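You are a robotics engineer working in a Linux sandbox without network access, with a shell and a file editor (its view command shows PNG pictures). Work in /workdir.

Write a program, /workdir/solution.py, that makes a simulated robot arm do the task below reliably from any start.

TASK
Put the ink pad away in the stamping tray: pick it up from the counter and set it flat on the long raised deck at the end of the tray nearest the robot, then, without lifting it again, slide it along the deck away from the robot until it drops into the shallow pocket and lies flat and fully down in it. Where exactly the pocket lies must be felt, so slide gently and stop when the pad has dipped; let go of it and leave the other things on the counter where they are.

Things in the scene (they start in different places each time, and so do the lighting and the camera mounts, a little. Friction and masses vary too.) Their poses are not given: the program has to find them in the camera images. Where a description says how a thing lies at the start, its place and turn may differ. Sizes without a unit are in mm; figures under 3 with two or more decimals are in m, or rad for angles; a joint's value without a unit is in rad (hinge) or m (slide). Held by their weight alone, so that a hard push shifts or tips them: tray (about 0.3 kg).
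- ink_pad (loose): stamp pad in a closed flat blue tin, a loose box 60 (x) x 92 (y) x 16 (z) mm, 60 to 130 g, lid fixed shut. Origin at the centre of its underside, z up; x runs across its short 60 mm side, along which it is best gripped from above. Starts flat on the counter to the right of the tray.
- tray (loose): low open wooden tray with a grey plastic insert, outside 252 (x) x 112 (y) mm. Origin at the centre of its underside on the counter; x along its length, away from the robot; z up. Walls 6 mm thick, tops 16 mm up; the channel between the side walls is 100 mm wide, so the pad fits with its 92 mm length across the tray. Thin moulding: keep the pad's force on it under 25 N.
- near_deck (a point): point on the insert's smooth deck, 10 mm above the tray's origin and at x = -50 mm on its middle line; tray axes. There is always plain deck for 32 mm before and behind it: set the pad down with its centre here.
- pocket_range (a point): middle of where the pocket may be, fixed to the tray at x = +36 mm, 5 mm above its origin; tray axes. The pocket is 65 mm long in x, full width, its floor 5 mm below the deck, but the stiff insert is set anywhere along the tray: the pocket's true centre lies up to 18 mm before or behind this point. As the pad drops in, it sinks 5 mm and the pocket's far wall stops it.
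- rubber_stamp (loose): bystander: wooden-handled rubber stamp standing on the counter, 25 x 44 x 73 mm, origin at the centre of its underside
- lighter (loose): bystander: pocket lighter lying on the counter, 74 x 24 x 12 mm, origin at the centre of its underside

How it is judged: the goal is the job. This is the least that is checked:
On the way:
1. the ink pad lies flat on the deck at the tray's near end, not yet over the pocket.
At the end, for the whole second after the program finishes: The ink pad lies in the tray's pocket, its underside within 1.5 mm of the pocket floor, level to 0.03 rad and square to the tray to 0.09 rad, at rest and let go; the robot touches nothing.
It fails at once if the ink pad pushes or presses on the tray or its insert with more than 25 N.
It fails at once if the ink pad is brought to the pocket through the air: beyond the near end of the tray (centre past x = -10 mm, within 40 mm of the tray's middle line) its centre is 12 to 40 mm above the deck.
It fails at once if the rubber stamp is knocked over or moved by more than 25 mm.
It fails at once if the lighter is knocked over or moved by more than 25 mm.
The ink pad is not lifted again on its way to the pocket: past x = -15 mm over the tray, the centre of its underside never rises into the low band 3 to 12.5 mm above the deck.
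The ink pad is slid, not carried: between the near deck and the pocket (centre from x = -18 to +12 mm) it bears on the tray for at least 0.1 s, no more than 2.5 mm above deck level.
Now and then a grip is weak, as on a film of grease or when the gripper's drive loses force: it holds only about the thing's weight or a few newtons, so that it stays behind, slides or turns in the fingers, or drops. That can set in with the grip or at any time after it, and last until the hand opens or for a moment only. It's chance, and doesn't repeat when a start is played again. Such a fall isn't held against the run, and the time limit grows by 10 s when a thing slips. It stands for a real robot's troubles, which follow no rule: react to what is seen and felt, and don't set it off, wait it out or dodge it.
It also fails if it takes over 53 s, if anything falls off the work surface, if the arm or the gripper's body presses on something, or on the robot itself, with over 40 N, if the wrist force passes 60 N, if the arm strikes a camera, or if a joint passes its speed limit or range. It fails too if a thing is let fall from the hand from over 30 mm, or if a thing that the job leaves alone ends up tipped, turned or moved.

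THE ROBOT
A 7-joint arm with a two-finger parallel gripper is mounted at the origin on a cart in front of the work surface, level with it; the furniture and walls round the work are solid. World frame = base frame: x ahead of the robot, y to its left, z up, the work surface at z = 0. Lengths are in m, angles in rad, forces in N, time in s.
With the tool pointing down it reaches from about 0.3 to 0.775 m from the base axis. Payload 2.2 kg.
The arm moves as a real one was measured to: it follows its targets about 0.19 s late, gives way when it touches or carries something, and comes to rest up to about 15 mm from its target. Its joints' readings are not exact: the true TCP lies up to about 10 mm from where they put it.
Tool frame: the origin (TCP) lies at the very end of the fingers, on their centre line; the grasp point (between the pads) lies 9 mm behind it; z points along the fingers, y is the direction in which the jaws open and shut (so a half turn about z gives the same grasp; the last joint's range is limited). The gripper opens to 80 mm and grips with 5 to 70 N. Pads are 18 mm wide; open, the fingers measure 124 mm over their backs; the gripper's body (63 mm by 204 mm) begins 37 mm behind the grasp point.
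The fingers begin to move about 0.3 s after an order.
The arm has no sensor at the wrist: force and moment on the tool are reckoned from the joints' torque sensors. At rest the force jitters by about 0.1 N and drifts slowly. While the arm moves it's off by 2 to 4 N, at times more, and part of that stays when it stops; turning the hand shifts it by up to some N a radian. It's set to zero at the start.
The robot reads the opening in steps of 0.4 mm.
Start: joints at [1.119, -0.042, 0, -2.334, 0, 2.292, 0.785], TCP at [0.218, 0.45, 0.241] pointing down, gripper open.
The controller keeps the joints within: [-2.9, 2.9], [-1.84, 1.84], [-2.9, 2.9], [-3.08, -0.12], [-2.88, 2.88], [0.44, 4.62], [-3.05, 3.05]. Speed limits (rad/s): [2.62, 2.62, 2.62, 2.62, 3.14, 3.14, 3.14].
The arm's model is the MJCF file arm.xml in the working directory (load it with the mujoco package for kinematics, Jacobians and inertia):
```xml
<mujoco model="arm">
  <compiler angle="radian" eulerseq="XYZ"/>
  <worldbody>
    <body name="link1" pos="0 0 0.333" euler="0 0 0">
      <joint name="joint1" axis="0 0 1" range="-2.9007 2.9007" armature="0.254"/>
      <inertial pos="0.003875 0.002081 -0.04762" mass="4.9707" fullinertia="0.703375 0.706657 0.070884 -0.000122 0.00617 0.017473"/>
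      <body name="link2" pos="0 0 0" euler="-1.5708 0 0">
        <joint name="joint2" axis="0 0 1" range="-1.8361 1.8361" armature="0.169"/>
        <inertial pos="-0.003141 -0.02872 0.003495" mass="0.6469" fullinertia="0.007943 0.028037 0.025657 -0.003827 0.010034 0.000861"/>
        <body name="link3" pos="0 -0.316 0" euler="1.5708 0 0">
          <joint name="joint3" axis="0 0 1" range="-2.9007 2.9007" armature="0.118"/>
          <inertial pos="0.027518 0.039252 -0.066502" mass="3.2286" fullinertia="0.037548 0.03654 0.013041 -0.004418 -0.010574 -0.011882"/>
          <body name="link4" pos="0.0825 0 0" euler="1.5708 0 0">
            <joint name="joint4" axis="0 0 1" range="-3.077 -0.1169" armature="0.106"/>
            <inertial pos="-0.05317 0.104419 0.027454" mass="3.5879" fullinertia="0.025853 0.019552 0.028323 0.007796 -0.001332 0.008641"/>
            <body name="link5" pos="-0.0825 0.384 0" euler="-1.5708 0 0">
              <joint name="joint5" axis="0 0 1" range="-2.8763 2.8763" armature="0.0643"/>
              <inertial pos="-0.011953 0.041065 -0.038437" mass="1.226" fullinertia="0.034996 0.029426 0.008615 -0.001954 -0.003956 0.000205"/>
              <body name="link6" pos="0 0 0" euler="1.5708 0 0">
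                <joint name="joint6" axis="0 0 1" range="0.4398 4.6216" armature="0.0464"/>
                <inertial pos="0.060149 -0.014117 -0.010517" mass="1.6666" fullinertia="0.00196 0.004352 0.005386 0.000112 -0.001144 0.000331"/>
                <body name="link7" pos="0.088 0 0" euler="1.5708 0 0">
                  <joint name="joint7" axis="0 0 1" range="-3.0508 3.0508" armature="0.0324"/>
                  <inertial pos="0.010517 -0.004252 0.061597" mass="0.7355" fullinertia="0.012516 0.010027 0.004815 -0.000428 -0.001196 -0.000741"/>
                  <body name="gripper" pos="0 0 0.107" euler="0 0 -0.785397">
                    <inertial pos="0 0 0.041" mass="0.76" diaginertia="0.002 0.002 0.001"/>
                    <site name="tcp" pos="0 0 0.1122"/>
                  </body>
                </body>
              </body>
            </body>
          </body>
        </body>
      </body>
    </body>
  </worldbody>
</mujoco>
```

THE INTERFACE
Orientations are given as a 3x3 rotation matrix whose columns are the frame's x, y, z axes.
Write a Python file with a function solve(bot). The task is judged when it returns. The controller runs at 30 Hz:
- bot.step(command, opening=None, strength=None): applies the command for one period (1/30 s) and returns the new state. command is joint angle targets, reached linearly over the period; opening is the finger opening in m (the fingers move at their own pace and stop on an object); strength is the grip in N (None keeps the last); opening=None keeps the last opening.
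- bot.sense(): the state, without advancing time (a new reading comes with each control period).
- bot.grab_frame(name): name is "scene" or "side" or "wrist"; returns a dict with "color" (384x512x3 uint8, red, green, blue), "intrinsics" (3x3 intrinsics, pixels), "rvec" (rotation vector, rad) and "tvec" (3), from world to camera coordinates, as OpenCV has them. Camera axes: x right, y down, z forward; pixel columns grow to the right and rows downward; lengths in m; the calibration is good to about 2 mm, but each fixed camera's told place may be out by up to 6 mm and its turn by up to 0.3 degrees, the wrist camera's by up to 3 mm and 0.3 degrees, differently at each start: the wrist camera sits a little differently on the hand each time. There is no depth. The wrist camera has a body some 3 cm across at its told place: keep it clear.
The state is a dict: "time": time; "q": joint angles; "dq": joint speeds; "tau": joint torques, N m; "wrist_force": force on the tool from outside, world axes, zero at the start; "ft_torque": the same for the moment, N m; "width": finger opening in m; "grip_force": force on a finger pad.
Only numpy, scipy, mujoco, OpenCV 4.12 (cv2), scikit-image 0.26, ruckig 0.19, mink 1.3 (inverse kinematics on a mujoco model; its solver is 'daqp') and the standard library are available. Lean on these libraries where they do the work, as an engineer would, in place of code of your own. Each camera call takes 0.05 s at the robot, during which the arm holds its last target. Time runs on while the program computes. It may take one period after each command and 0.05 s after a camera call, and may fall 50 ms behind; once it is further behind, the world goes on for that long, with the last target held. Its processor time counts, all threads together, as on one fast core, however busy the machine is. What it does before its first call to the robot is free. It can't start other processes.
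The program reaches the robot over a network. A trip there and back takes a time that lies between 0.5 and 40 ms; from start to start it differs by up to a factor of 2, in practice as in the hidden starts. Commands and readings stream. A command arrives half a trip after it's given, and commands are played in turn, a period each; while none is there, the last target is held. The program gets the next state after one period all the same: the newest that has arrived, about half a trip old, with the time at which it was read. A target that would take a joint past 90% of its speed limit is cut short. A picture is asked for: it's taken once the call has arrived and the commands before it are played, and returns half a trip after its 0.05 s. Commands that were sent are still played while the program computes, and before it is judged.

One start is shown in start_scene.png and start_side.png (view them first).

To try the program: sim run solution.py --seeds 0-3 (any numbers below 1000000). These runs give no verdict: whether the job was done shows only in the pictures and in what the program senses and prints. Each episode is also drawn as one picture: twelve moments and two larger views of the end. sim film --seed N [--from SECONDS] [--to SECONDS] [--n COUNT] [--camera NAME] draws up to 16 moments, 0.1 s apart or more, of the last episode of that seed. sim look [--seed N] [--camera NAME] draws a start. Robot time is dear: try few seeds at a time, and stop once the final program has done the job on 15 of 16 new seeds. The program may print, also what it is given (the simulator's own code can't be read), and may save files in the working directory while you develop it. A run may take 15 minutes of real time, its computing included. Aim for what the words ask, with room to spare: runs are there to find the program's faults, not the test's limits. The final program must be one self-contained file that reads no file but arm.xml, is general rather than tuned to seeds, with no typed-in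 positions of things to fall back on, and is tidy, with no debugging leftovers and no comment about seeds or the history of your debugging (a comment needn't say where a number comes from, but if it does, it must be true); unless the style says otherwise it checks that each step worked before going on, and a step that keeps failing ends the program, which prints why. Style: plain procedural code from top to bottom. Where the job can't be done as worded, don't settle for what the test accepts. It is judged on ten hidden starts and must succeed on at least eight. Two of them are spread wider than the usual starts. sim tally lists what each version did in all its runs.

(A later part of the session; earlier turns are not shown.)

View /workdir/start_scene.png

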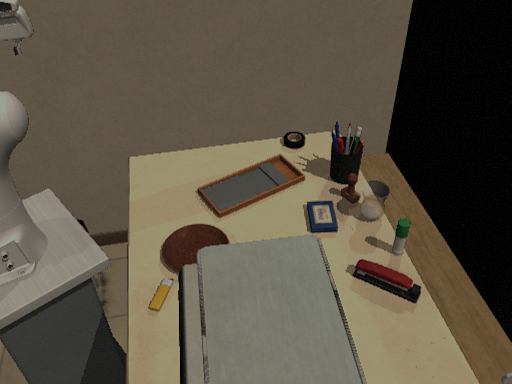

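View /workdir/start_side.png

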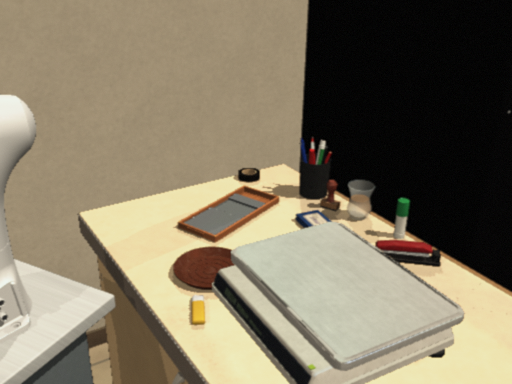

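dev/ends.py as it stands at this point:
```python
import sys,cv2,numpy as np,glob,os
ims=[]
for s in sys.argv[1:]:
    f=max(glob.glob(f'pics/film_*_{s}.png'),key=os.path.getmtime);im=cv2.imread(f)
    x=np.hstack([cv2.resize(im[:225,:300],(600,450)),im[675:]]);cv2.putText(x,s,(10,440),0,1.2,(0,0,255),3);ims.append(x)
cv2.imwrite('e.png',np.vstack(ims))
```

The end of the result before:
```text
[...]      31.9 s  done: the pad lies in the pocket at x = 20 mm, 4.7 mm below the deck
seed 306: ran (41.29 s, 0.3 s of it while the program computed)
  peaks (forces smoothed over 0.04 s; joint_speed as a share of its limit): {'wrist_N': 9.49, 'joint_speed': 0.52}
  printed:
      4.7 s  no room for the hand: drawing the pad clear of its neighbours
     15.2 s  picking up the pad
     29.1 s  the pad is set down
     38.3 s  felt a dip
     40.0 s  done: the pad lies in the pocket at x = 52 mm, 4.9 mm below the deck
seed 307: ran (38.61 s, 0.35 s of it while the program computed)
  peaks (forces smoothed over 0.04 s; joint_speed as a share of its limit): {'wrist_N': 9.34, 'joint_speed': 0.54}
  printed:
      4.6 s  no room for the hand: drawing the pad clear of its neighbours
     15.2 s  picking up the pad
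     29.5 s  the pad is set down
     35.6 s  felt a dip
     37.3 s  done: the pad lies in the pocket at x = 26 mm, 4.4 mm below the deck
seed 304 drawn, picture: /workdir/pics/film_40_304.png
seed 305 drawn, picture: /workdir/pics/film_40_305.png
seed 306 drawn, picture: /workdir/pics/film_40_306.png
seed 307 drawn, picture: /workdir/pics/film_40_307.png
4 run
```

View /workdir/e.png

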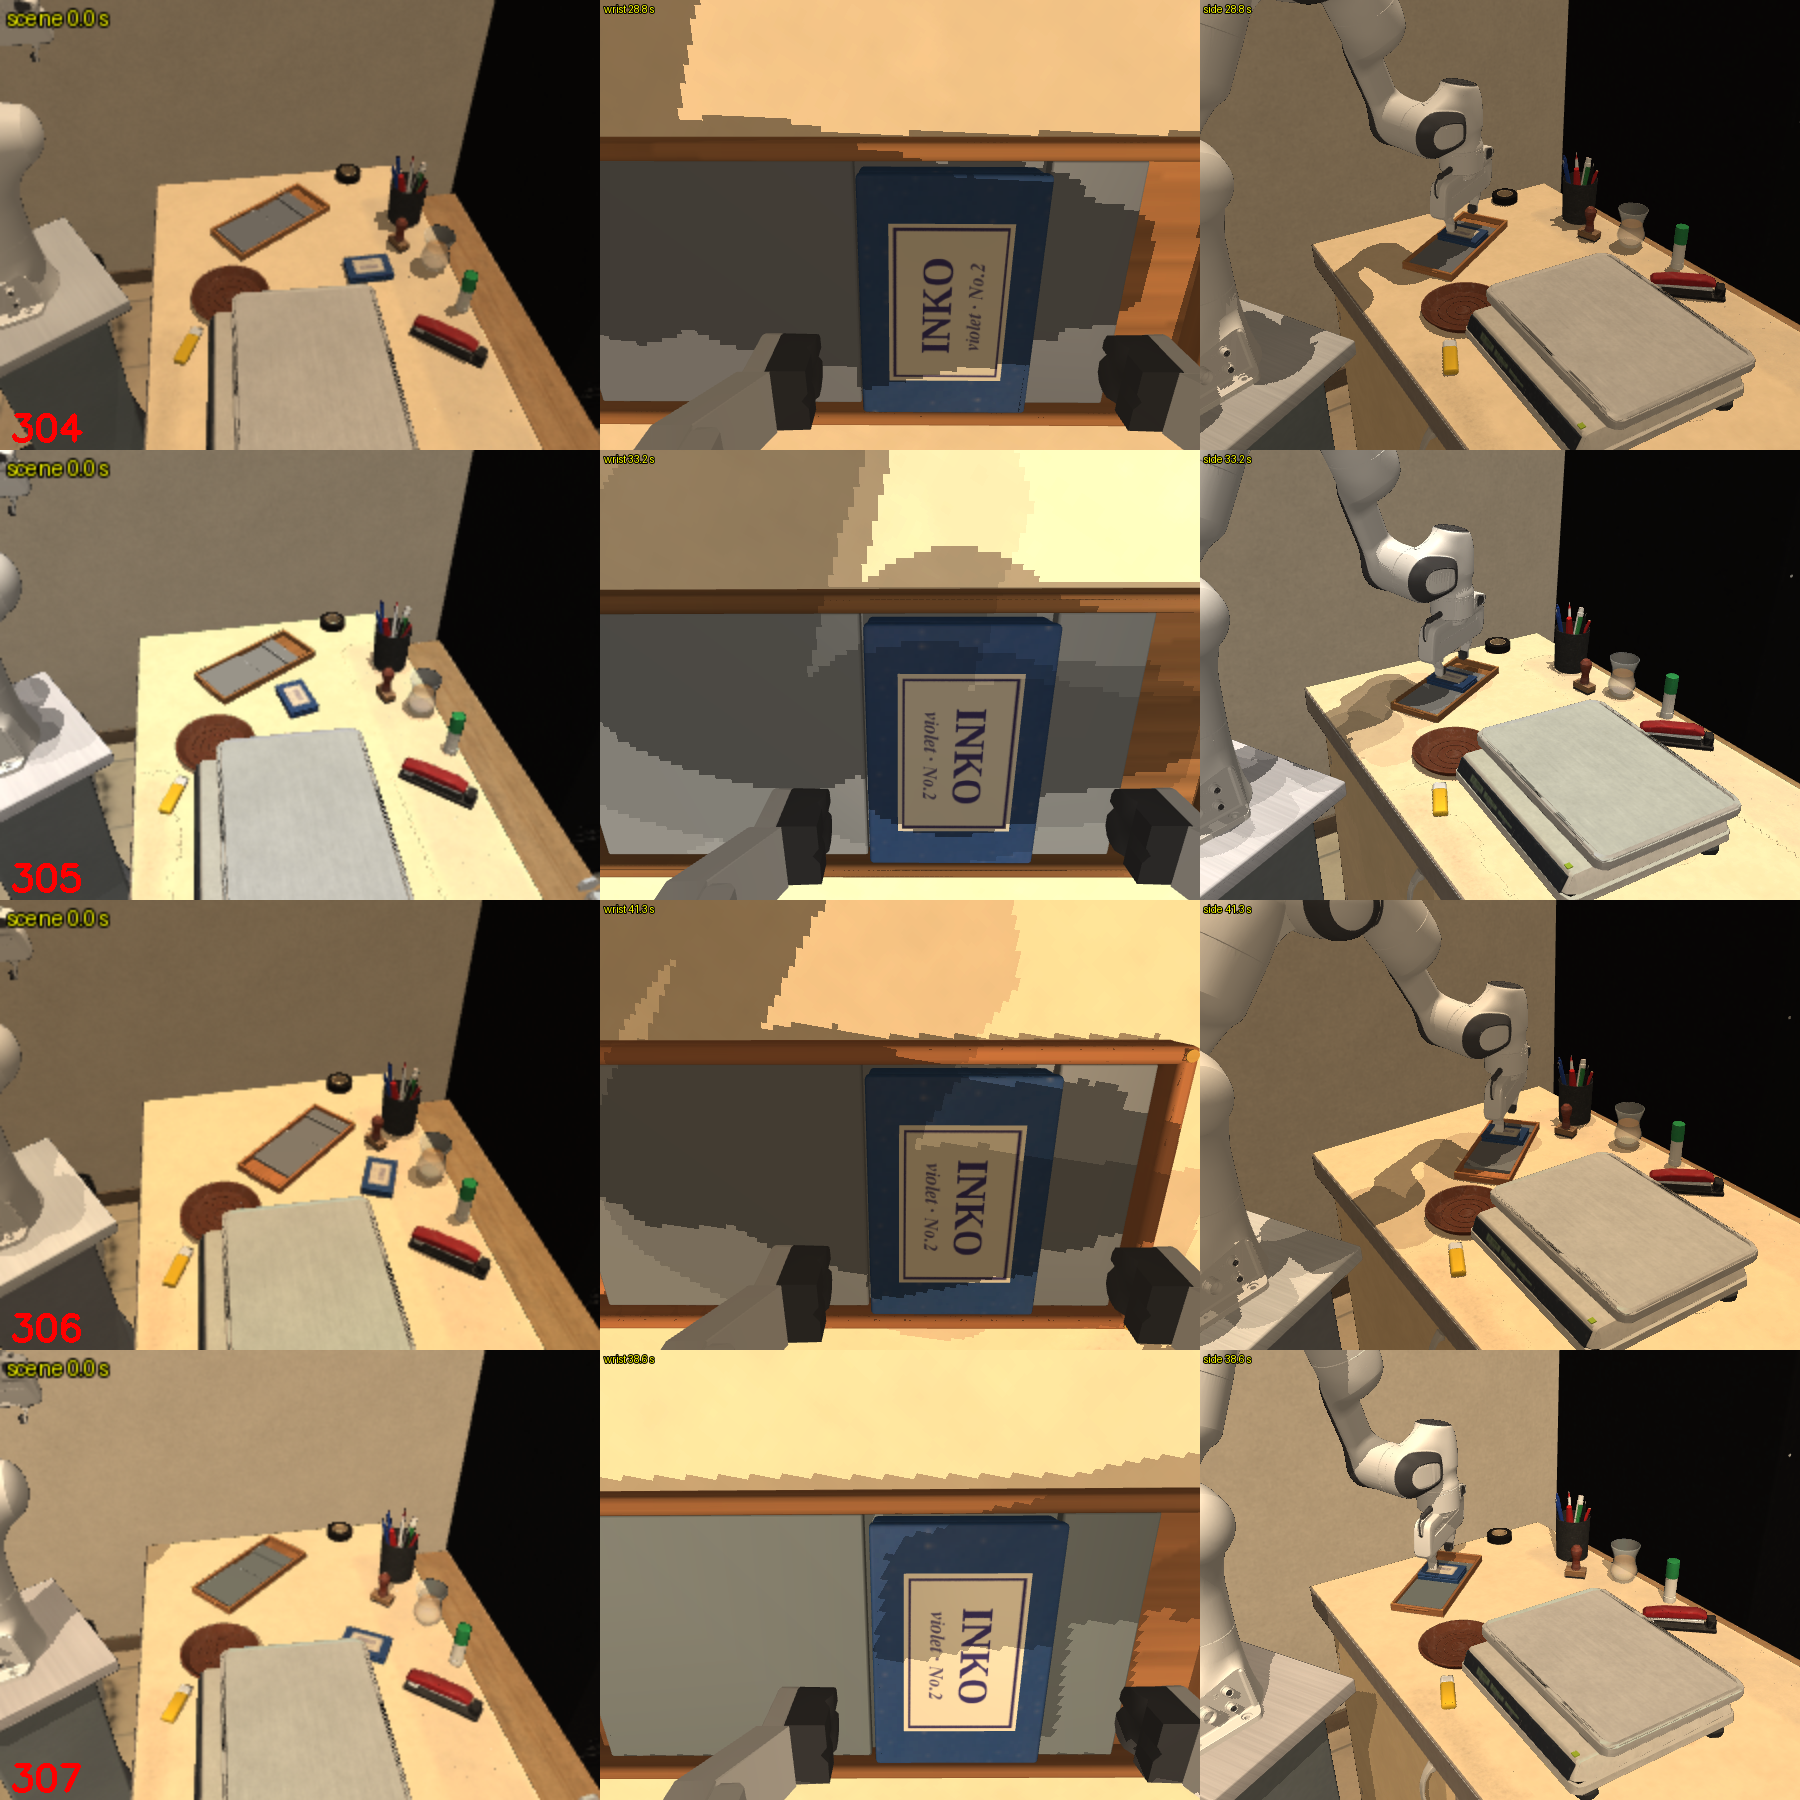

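```bash
cd /workdir && sim run solution.py --seeds 308-311 && python dev/ends.py 308 309 310 311; sim tally | tail -3
```

View /workdir/e.png

```text
seed 308: ran (28.4 s, 0.33 s of it while the program computed)
  peaks (forces smoothed over 0.04 s; joint_speed as a share of its limit): {'wrist_N': 6.05, 'joint_speed': 0.48}
  printed:
      4.6 s  picking up the pad
     19.2 s  the pad is set down
     25.4 s  felt a dip
     27.1 s  done: the pad lies in the pocket at x = 25 mm, 4.1 mm below the deck
seed 309: ran (26.3 s, 0.31 s of it while the program computed)
  peaks (forces smoothed over 0.04 s; joint_speed as a share of its limit): {'wrist_N': 5.71, 'joint_speed': 0.5}
  printed:
      4.5 s  picking up the pad
     17.0 s  the pad is set down
     23.3 s  felt a dip
     25.0 s  done: the pad lies in the pocket at x = 26 mm, 4.0 mm below the deck
seed 310: ran (28.57 s, 0.28 s of it while the program computed)
  peaks (forces smoothed over 0.04 s; joint_speed as a share of its limit): {'wrist_N': 5.57, 'joint_speed': 0.51}
  printed:
      4.5 s  picking up the pad
     19.2 s  the pad is set down
     25.6 s  felt a dip
     27.3 s  done: the pad lies in the pocket at x = 27 mm, 4.1 mm below the deck
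seed 311: ran (27.08 s, 0.31 s of it while the program computed)
  peaks (forces smoothed over 0.04 s; joint_speed as a share of its limit): {'wrist_N': 5.67, 'joint_speed': 0.52}
  printed:
      4.4 s  picking up the pad
     18.2 s  the pad is set down
     24.1 s  felt a dip
     25.8 s  done: the pad lies in the pocket at x = 22 mm, 3.9 mm below the deck
seed 308 drawn, picture: /workdir/pics/film_44_308.png
seed 309 drawn, picture: /workdir/pics/film_44_309.png
seed 310 drawn, picture: /workdir/pics/film_44_310.png
seed 311 drawn, picture: /workdir/pics/film_44_311.png
4 run
version 14, dev/injected.py: 1 runs, on seeds 13; peak wrist force 5 N, highest fall 4 mm, largest shift of a thing to be left alone 0 mm
version 15, solution.py: 4 runs, on seeds 200-203; peak wrist force 10 N, highest fall 0 mm, largest shift of a thing to be left alone 0 mm
version 16, solution.py as it stands: 12 runs, on seeds 300-311; peak wrist force 10 N, highest fall 0 mm, largest shift of a thing to be left alone 0 mm
```

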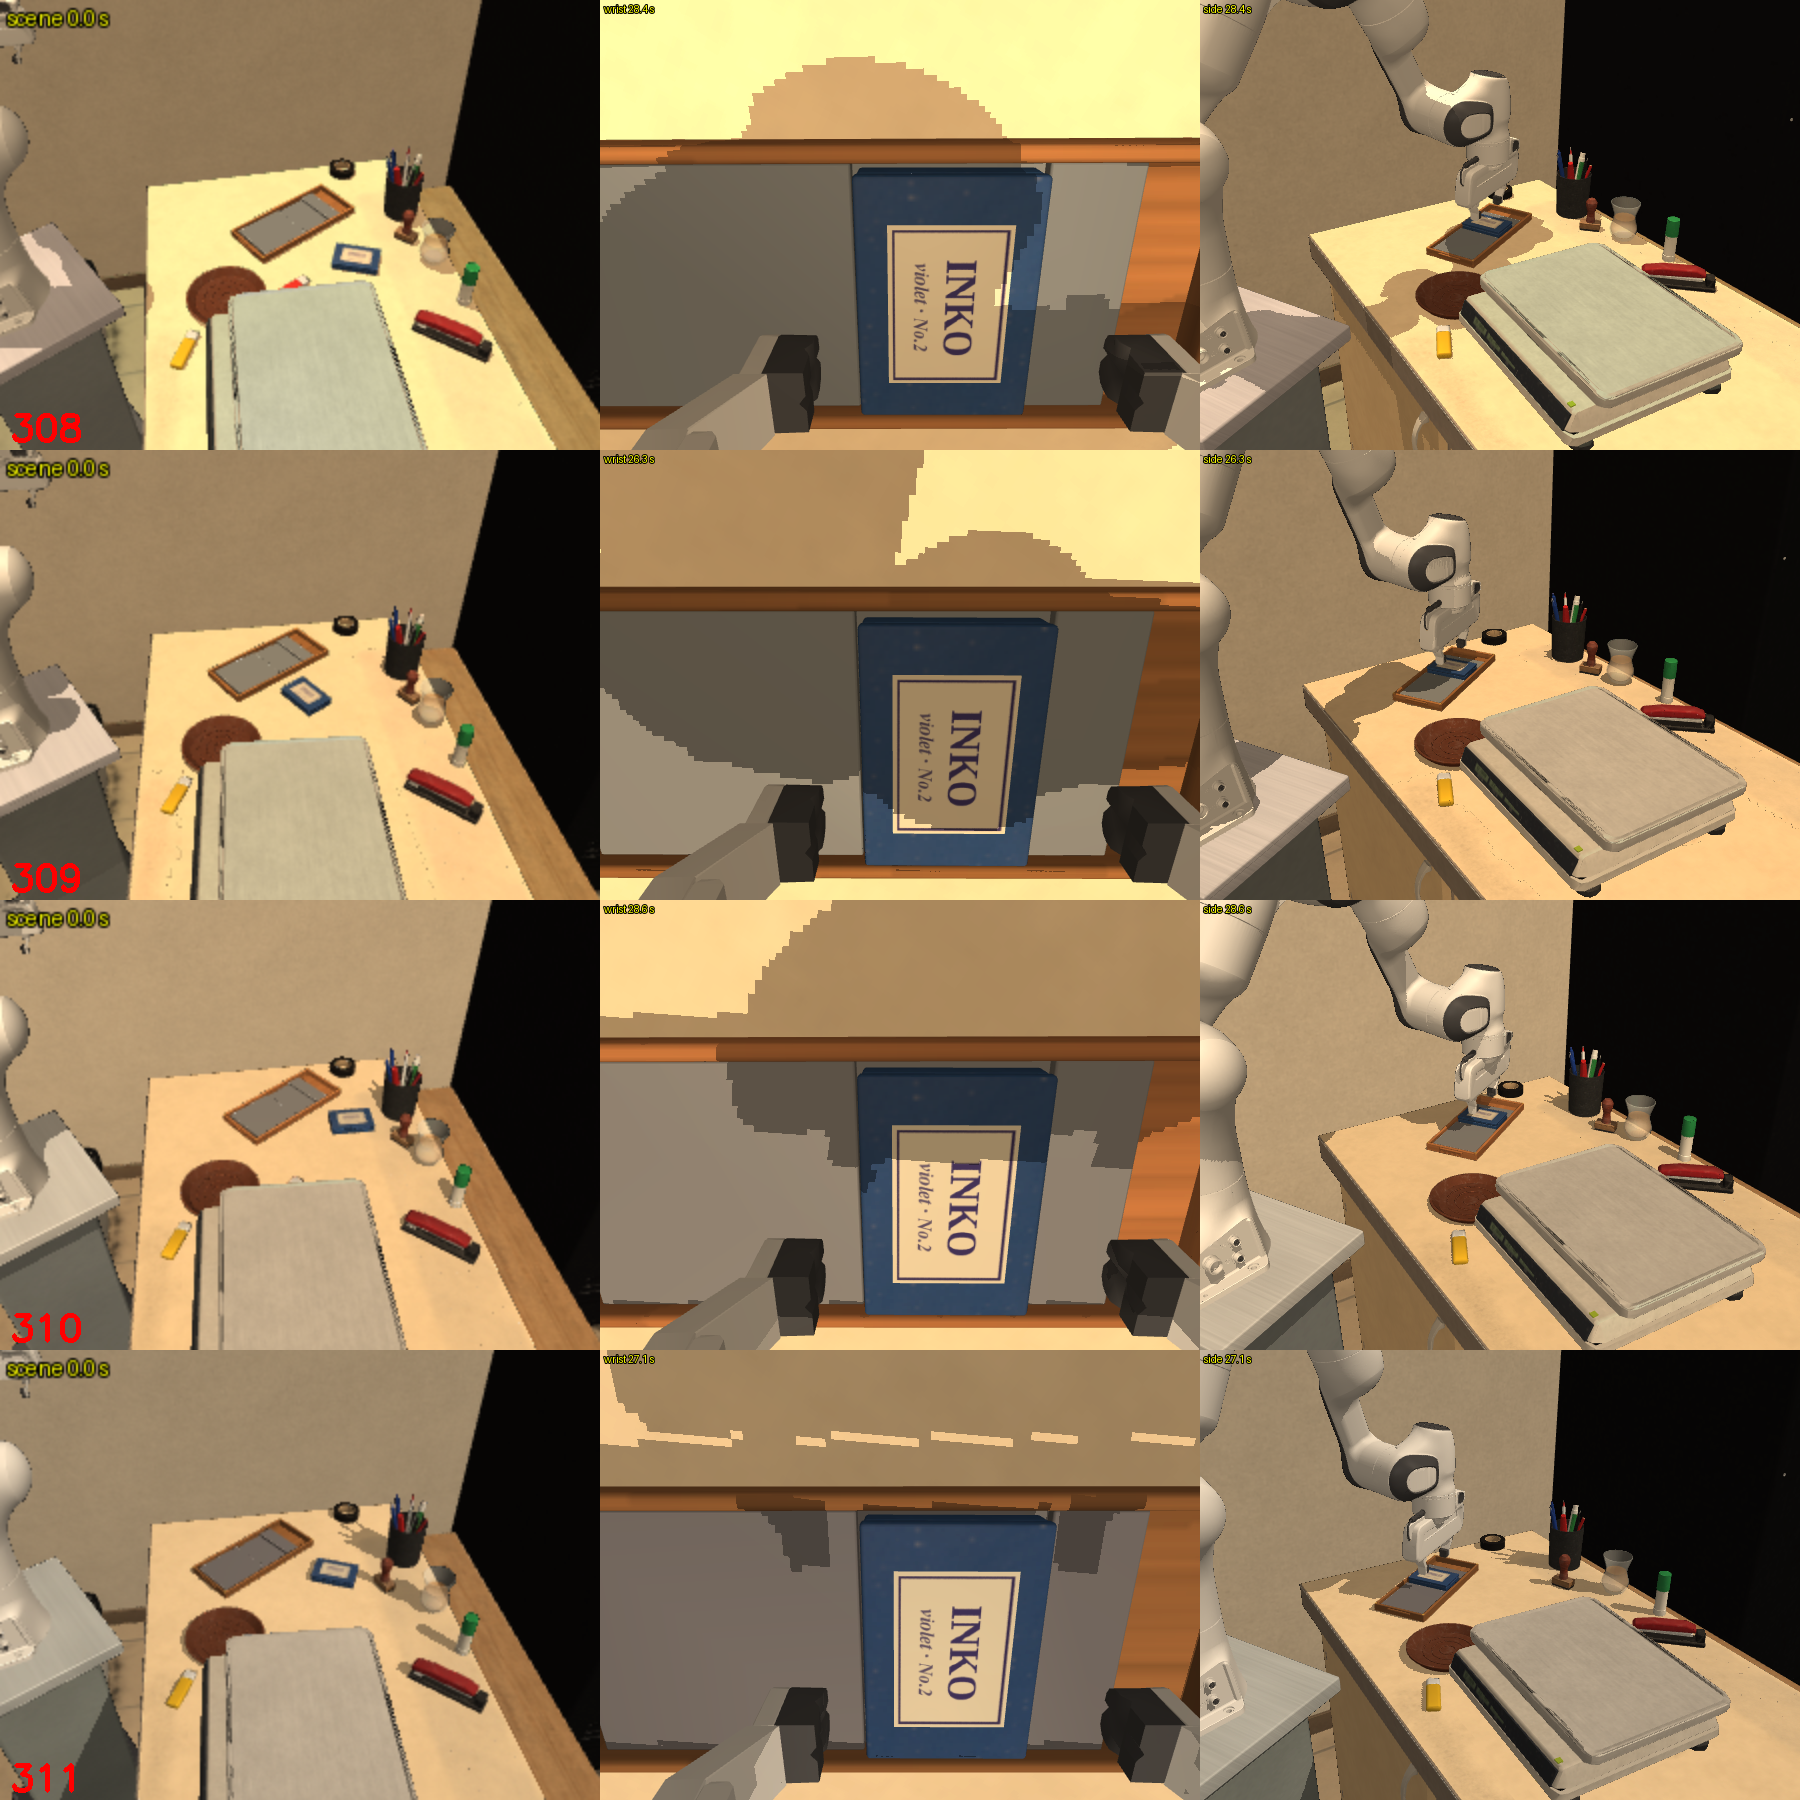

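```bash
cd /workdir && sim run solution.py --seeds 312-315 && python dev/ends.py 312 313 314 315; sim tally | tail -1; sim film --seed 312 --from 16 --to 28 --n 16 --camera wrist
```

View /workdir/e.png

```text
seed 312: ran (41.09 s, 0.35 s of it while the program computed)
  peaks (forces smoothed over 0.04 s; joint_speed as a share of its limit): {'wrist_N': 15.12, 'joint_speed': 0.48}
  printed:
      4.7 s  no room for the hand: drawing the pad clear of its neighbours
     13.7 s  picking up the pad
     30.7 s  the pad is set down
     38.1 s  felt a dip
     39.8 s  done: the pad lies in the pocket at x = 38 mm, 4.4 mm below the deck
seed 313: ran (29.22 s, 0.28 s of it while the program computed)
  peaks (forces smoothed over 0.04 s; joint_speed as a share of its limit): {'wrist_N': 5.78, 'joint_speed': 0.47}
  printed:
      4.5 s  picking up the pad
     18.4 s  the pad is set down
     26.3 s  felt a dip
     27.9 s  done: the pad lies in the pocket at x = 53 mm, 4.3 mm below the deck
seed 314: ran (27.44 s, 0.26 s of it while the program computed)
  peaks (forces smoothed over 0.04 s; joint_speed as a share of its limit): {'wrist_N': 7.04, 'joint_speed': 0.5}
  printed:
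      4.5 s  picking up the pad
     18.6 s  the pad is set down
     24.5 s  felt a dip
     26.1 s  done: the pad lies in the pocket at x = 22 mm, 4.4 mm below the deck
seed 315: ran (30.06 s, 0.33 s of it while the program computed)
  peaks (forces smoothed over 0.04 s; joint_speed as a share of its limit): {'wrist_N': 6.02, 'joint_speed': 0.52}
  printed:
      4.3 s  picking up the pad
     17.7 s  the pad is set down
     27.1 s  felt a dip
     28.8 s  done: the pad lies in the pocket at x = 53 mm, 4.7 mm below the deck
seed 312 drawn, picture: /workdir/pics/film_48_312.png
seed 313 drawn, picture: /workdir/pics/film_48_313.png
seed 314 drawn, picture: /workdir/pics/film_48_314.png
seed 315 drawn, picture: /workdir/pics/film_48_315.png
4 run
version 16, solution.py as it stands: 16 runs, on seeds 300-315; peak wrist force 15 N, highest fall 0 mm, largest shift of a thing to be left alone 0 mm
picture: /workdir/pics/part_2_312.png
```

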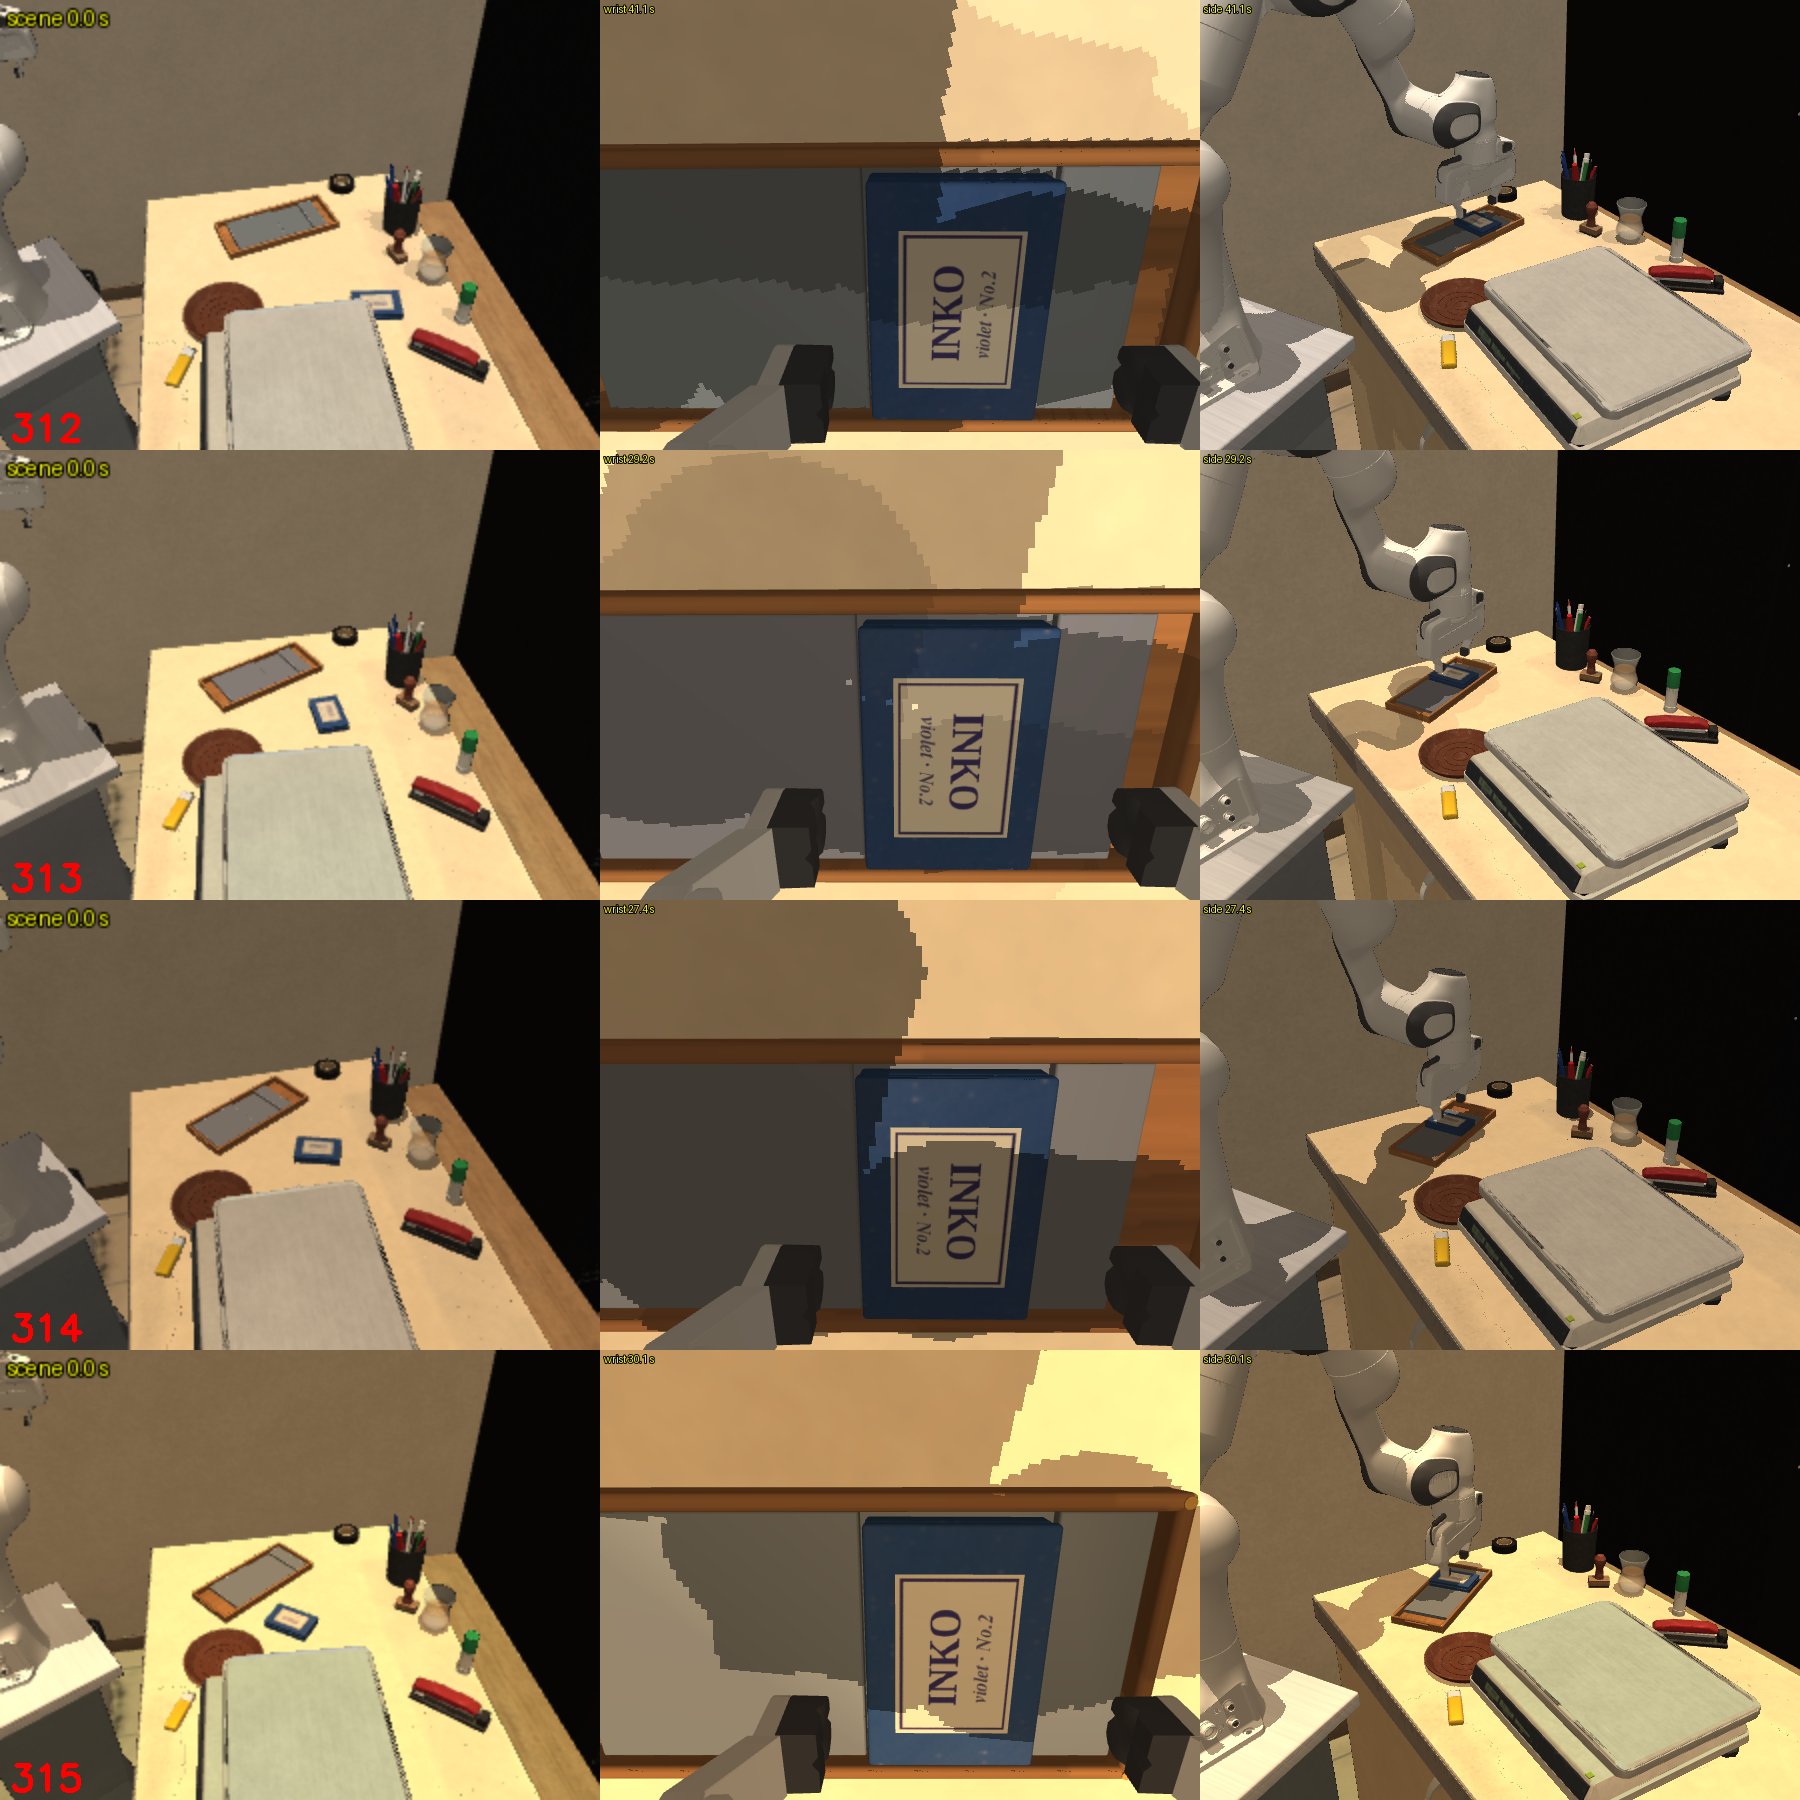

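```bash
cd /workdir && sim film --seed 312 --from 5.5 --to 27 --n 16 --camera scene;  sim film --seed 312 --from 3.5 --to 26 --n 16 --camera wrist; sim film --seed 312 --from 6 --to 27 --n 16 --camera side
```

```bash
cd /workdir && python -c "
import cv2,numpy as np
a=[cv2.imread(f'pics/part_{i}_312.png') for i in (3,4,5)]
cv2.imwrite('e.png',np.vstack(a[:2]));cv2.imwrite('e2.png',cv2.resize(a[2],None,fx=1.6,fy=1.6,interpolation=cv2.INTER_CUBIC))"
```

View /workdir/e.png

View /workdir/e2.png

```text
picture: /workdir/pics/part_3_312.png
picture: /workdir/pics/part_4_312.png
picture: /workdir/pics/part_5_312.png
```

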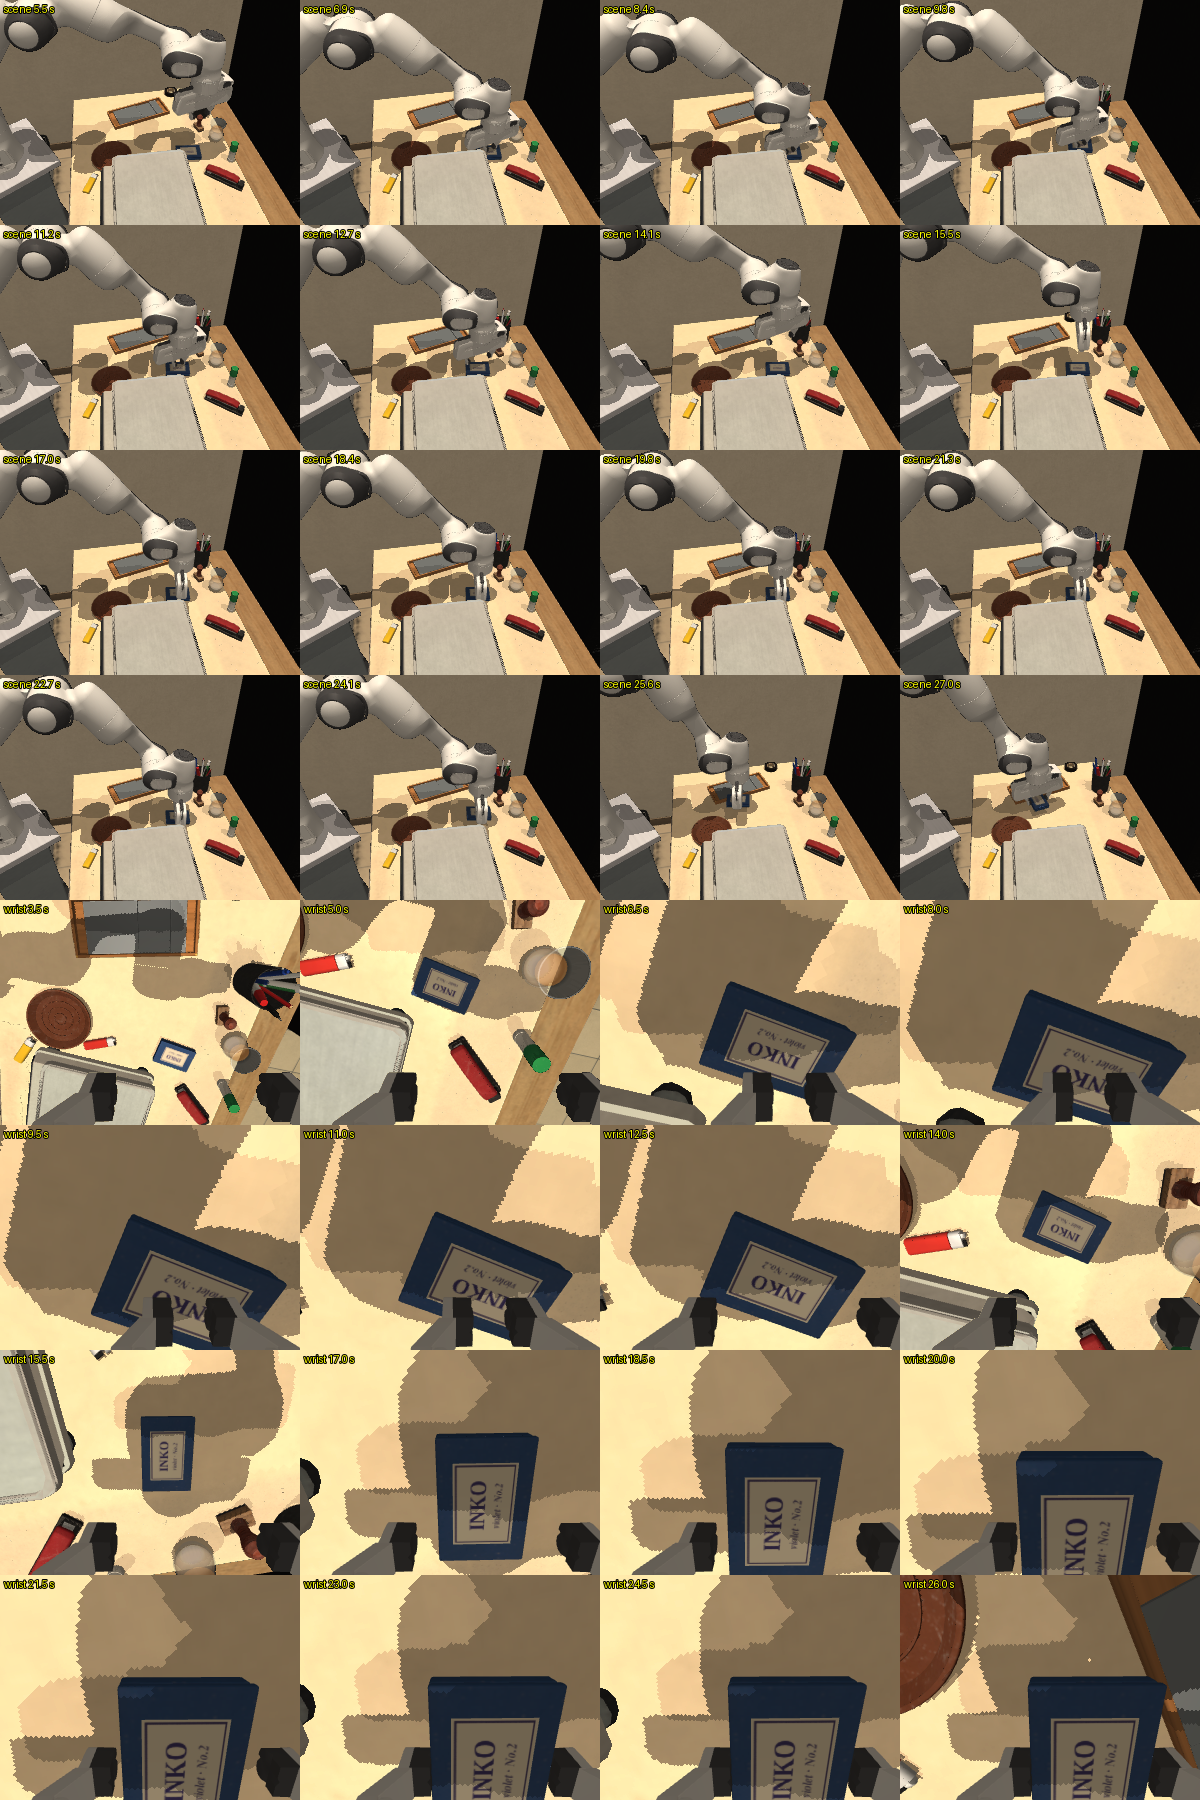

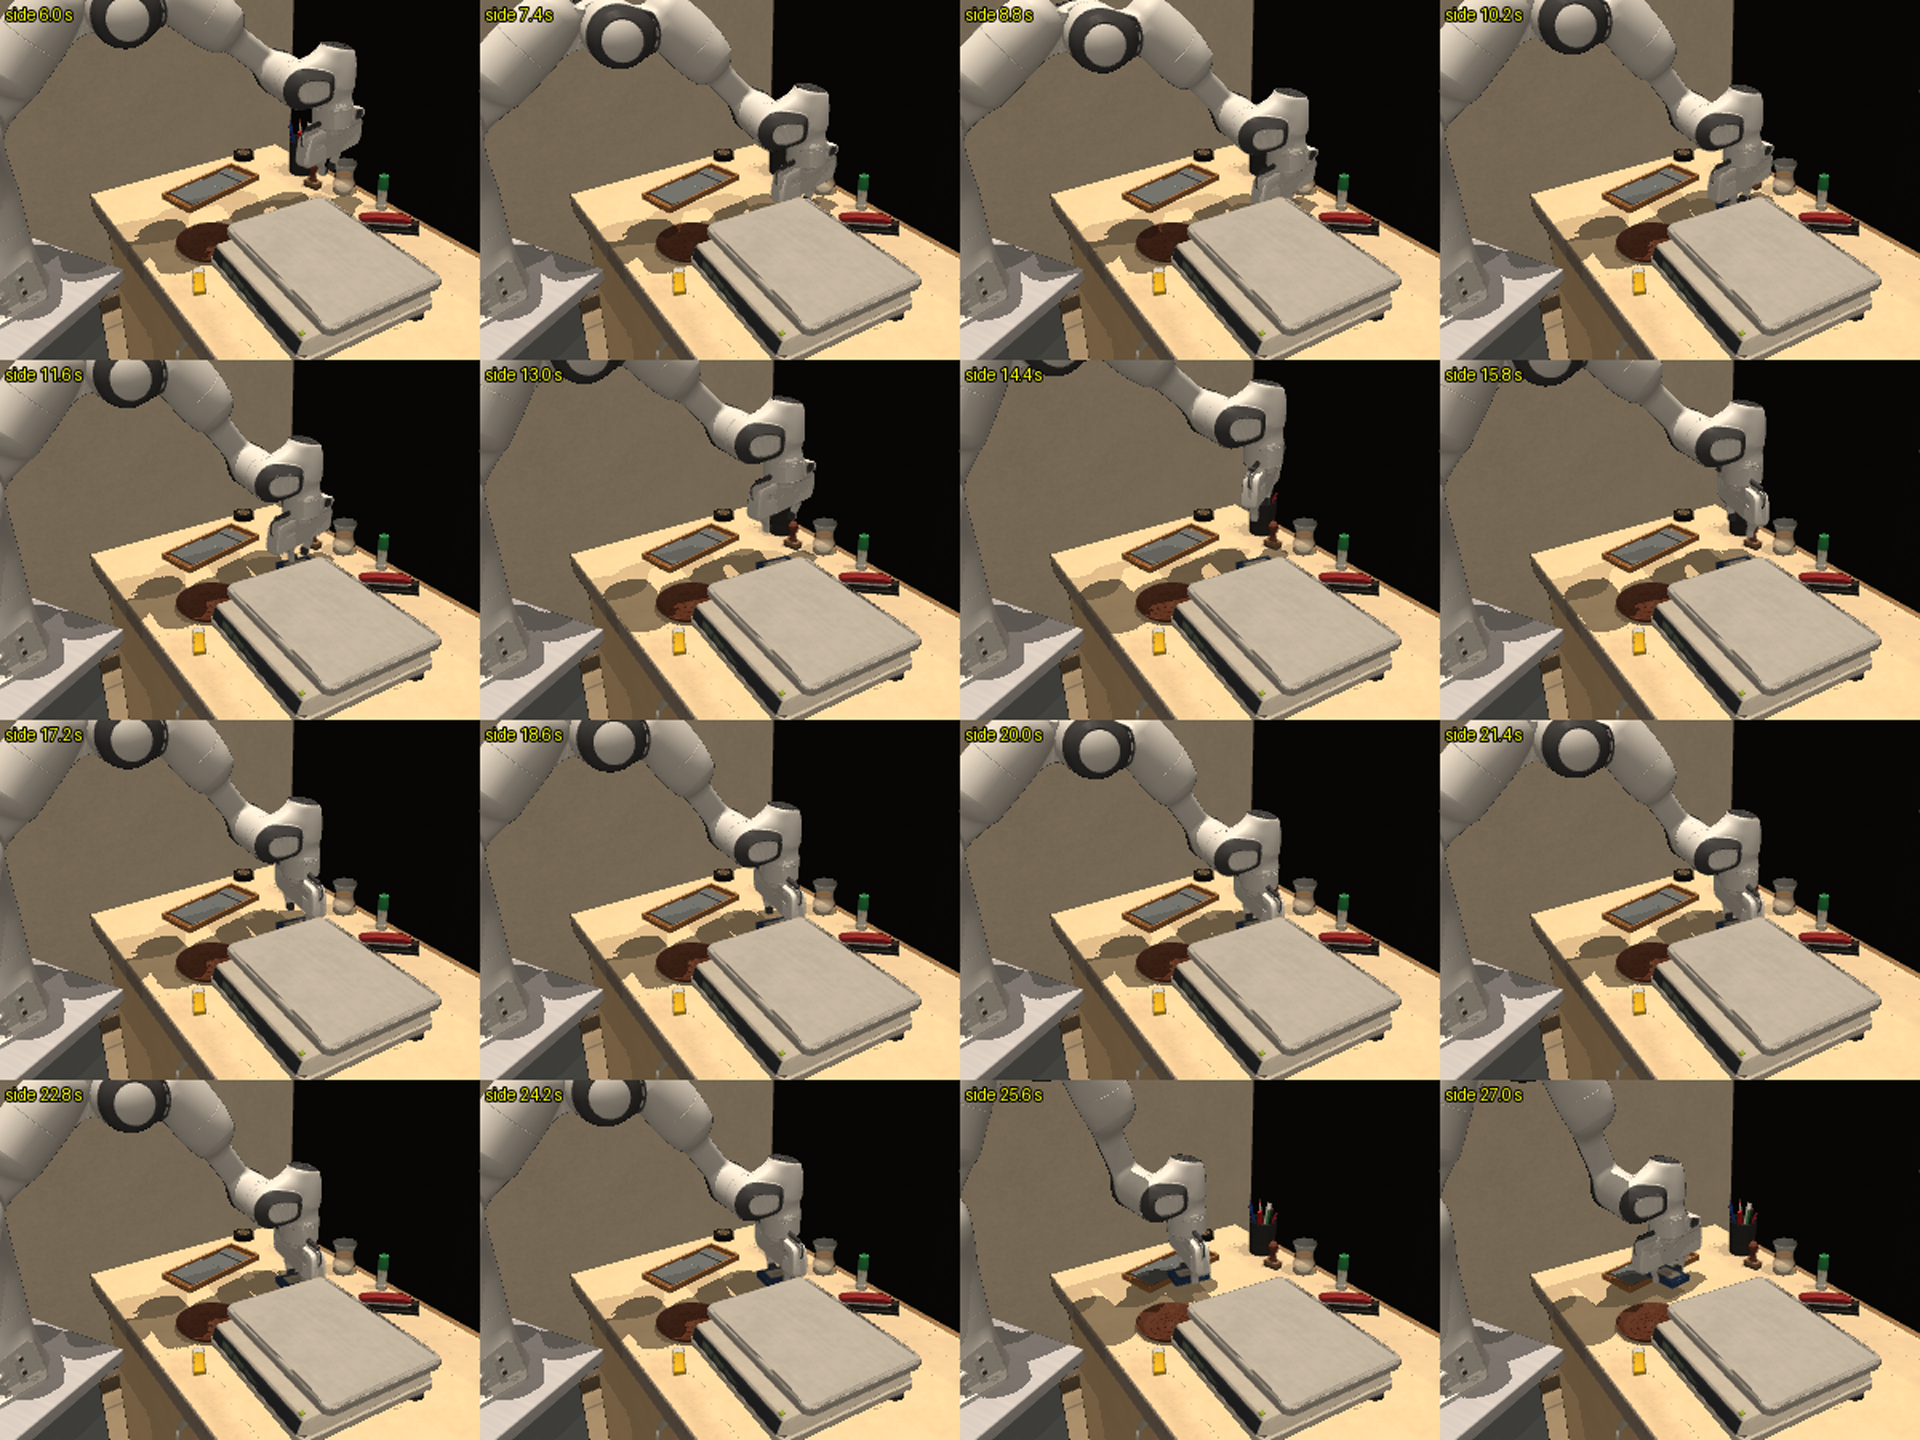

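```bash
cd /workdir && sim film --seed 312 --from 7.2 --to 11 --n 16 --camera wrist; python -m pyflakes solution.py 2>&1 | head; grep -n -i "seed\|debug\|DBG\|pickle\|open(" solution.py; wc -l solution.py; grep -n "#" solution.py | grep -v -- "-----"
```

View /workdir/pics/part_6_312.png

```text
picture: /workdir/pics/part_6_312.png
888 solution.py
21:# The things: half length in x, half length in y, height.
24:FINGERS = np.array([0.009, 0.022, 0.046])  # the two of them, shut
25:PAD_WEIGHT = 1.0                    # roughly
26:LABEL = np.array([0.020, 0.0305])   # this and the next line are measured in pictures
28:CHANNEL = 0.050                     # half width between the tray's side walls
31:POCKET_X = (0.0155, 0.0565)         # tray x between which the pad's centre may drop in
33:# The job.
36:TIP_HEIGHT = 0.0075                 # fingertips above the pad's underside: more than the dip
37:CARRY_Z = 0.030                     # the pad's underside while it is carried
38:HOVER_Z = 0.036                     # fingertips above the pad's underside for a close look
39:TRAVEL_Z = 0.160                    # fingertips this high, the hand clears everything
40:PRESS = 2.0                         # on the deck: light, so that the pad lands softly
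41:FEEL_SPEED = 0.009                  # where the pocket may be
42:LEVEL = 0.05                        # a pad that tilts less counts as lying flat
43:HAND_MARGIN = 0.010                 # between the gripper's body and tall things
44:CELL = 0.004                        # of the obstacle maps
47:# The arm. Springs, dampers, friction and delay are chosen to match a logged motion.
56:DELAY = 4                           # control periods
371:    if eye[2] < 0.2:  # from close by, a wall's shaded face is hard to tell from the counter
401:    # Of several falls, a near one wins, and one that starts from the thing's own hue.
407:    # The colour's own gradient puts the edge to a fraction of a pixel.
497:    # The counter's own range, lit and shaded, tells what is too brown or too dark for it.
504:    # Glass is only a little greyer than its surroundings.
508:    # The wide brown coaster and the bright red lighter lie well below the gripper's body.
531:    glass = cv2.dilate(glass, disc(0.024 / CELL)) > 0  # its rim is wider than its foot
533:    standing = remove_small_objects(solid - flat > 0.3, max_size=24)  # a third of the stamp's foot
695:        # Touching the counter beside the pad shows how far the camera's heights are out.
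737:        # The hand keeps its heading until it is at a place with room to turn.
784:        stretches = [(POCKET_X[0] - 0.004, FEEL_SPEED)]  # it is past the pocket already
802:            scene.tray = raised(scene.tray, lies[2, 3] - DECK_Z)  # the deck's height, as felt
870:        scene.tray = search_tray(look(arm, "scene"), (0.4, 0.0), 0.6)  # all the arm's reach ahead
```

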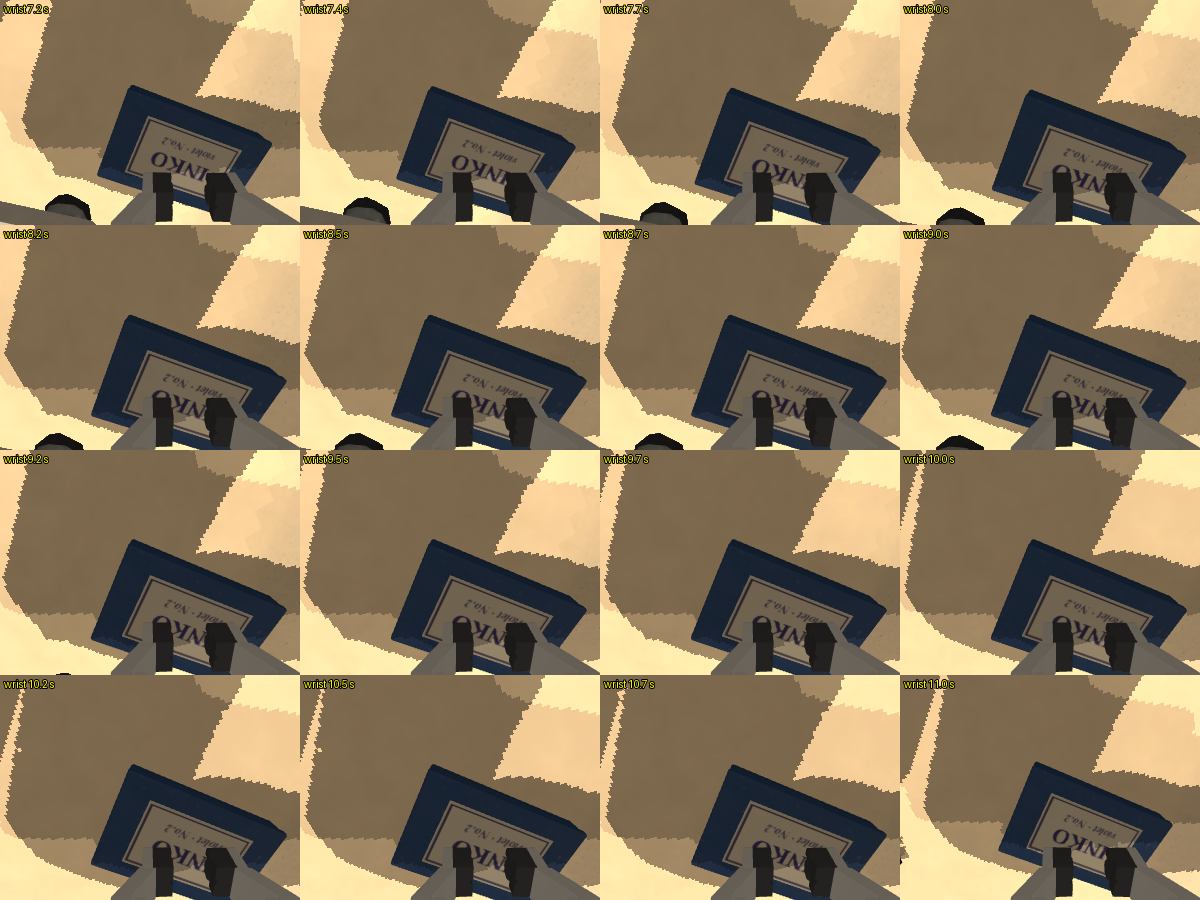

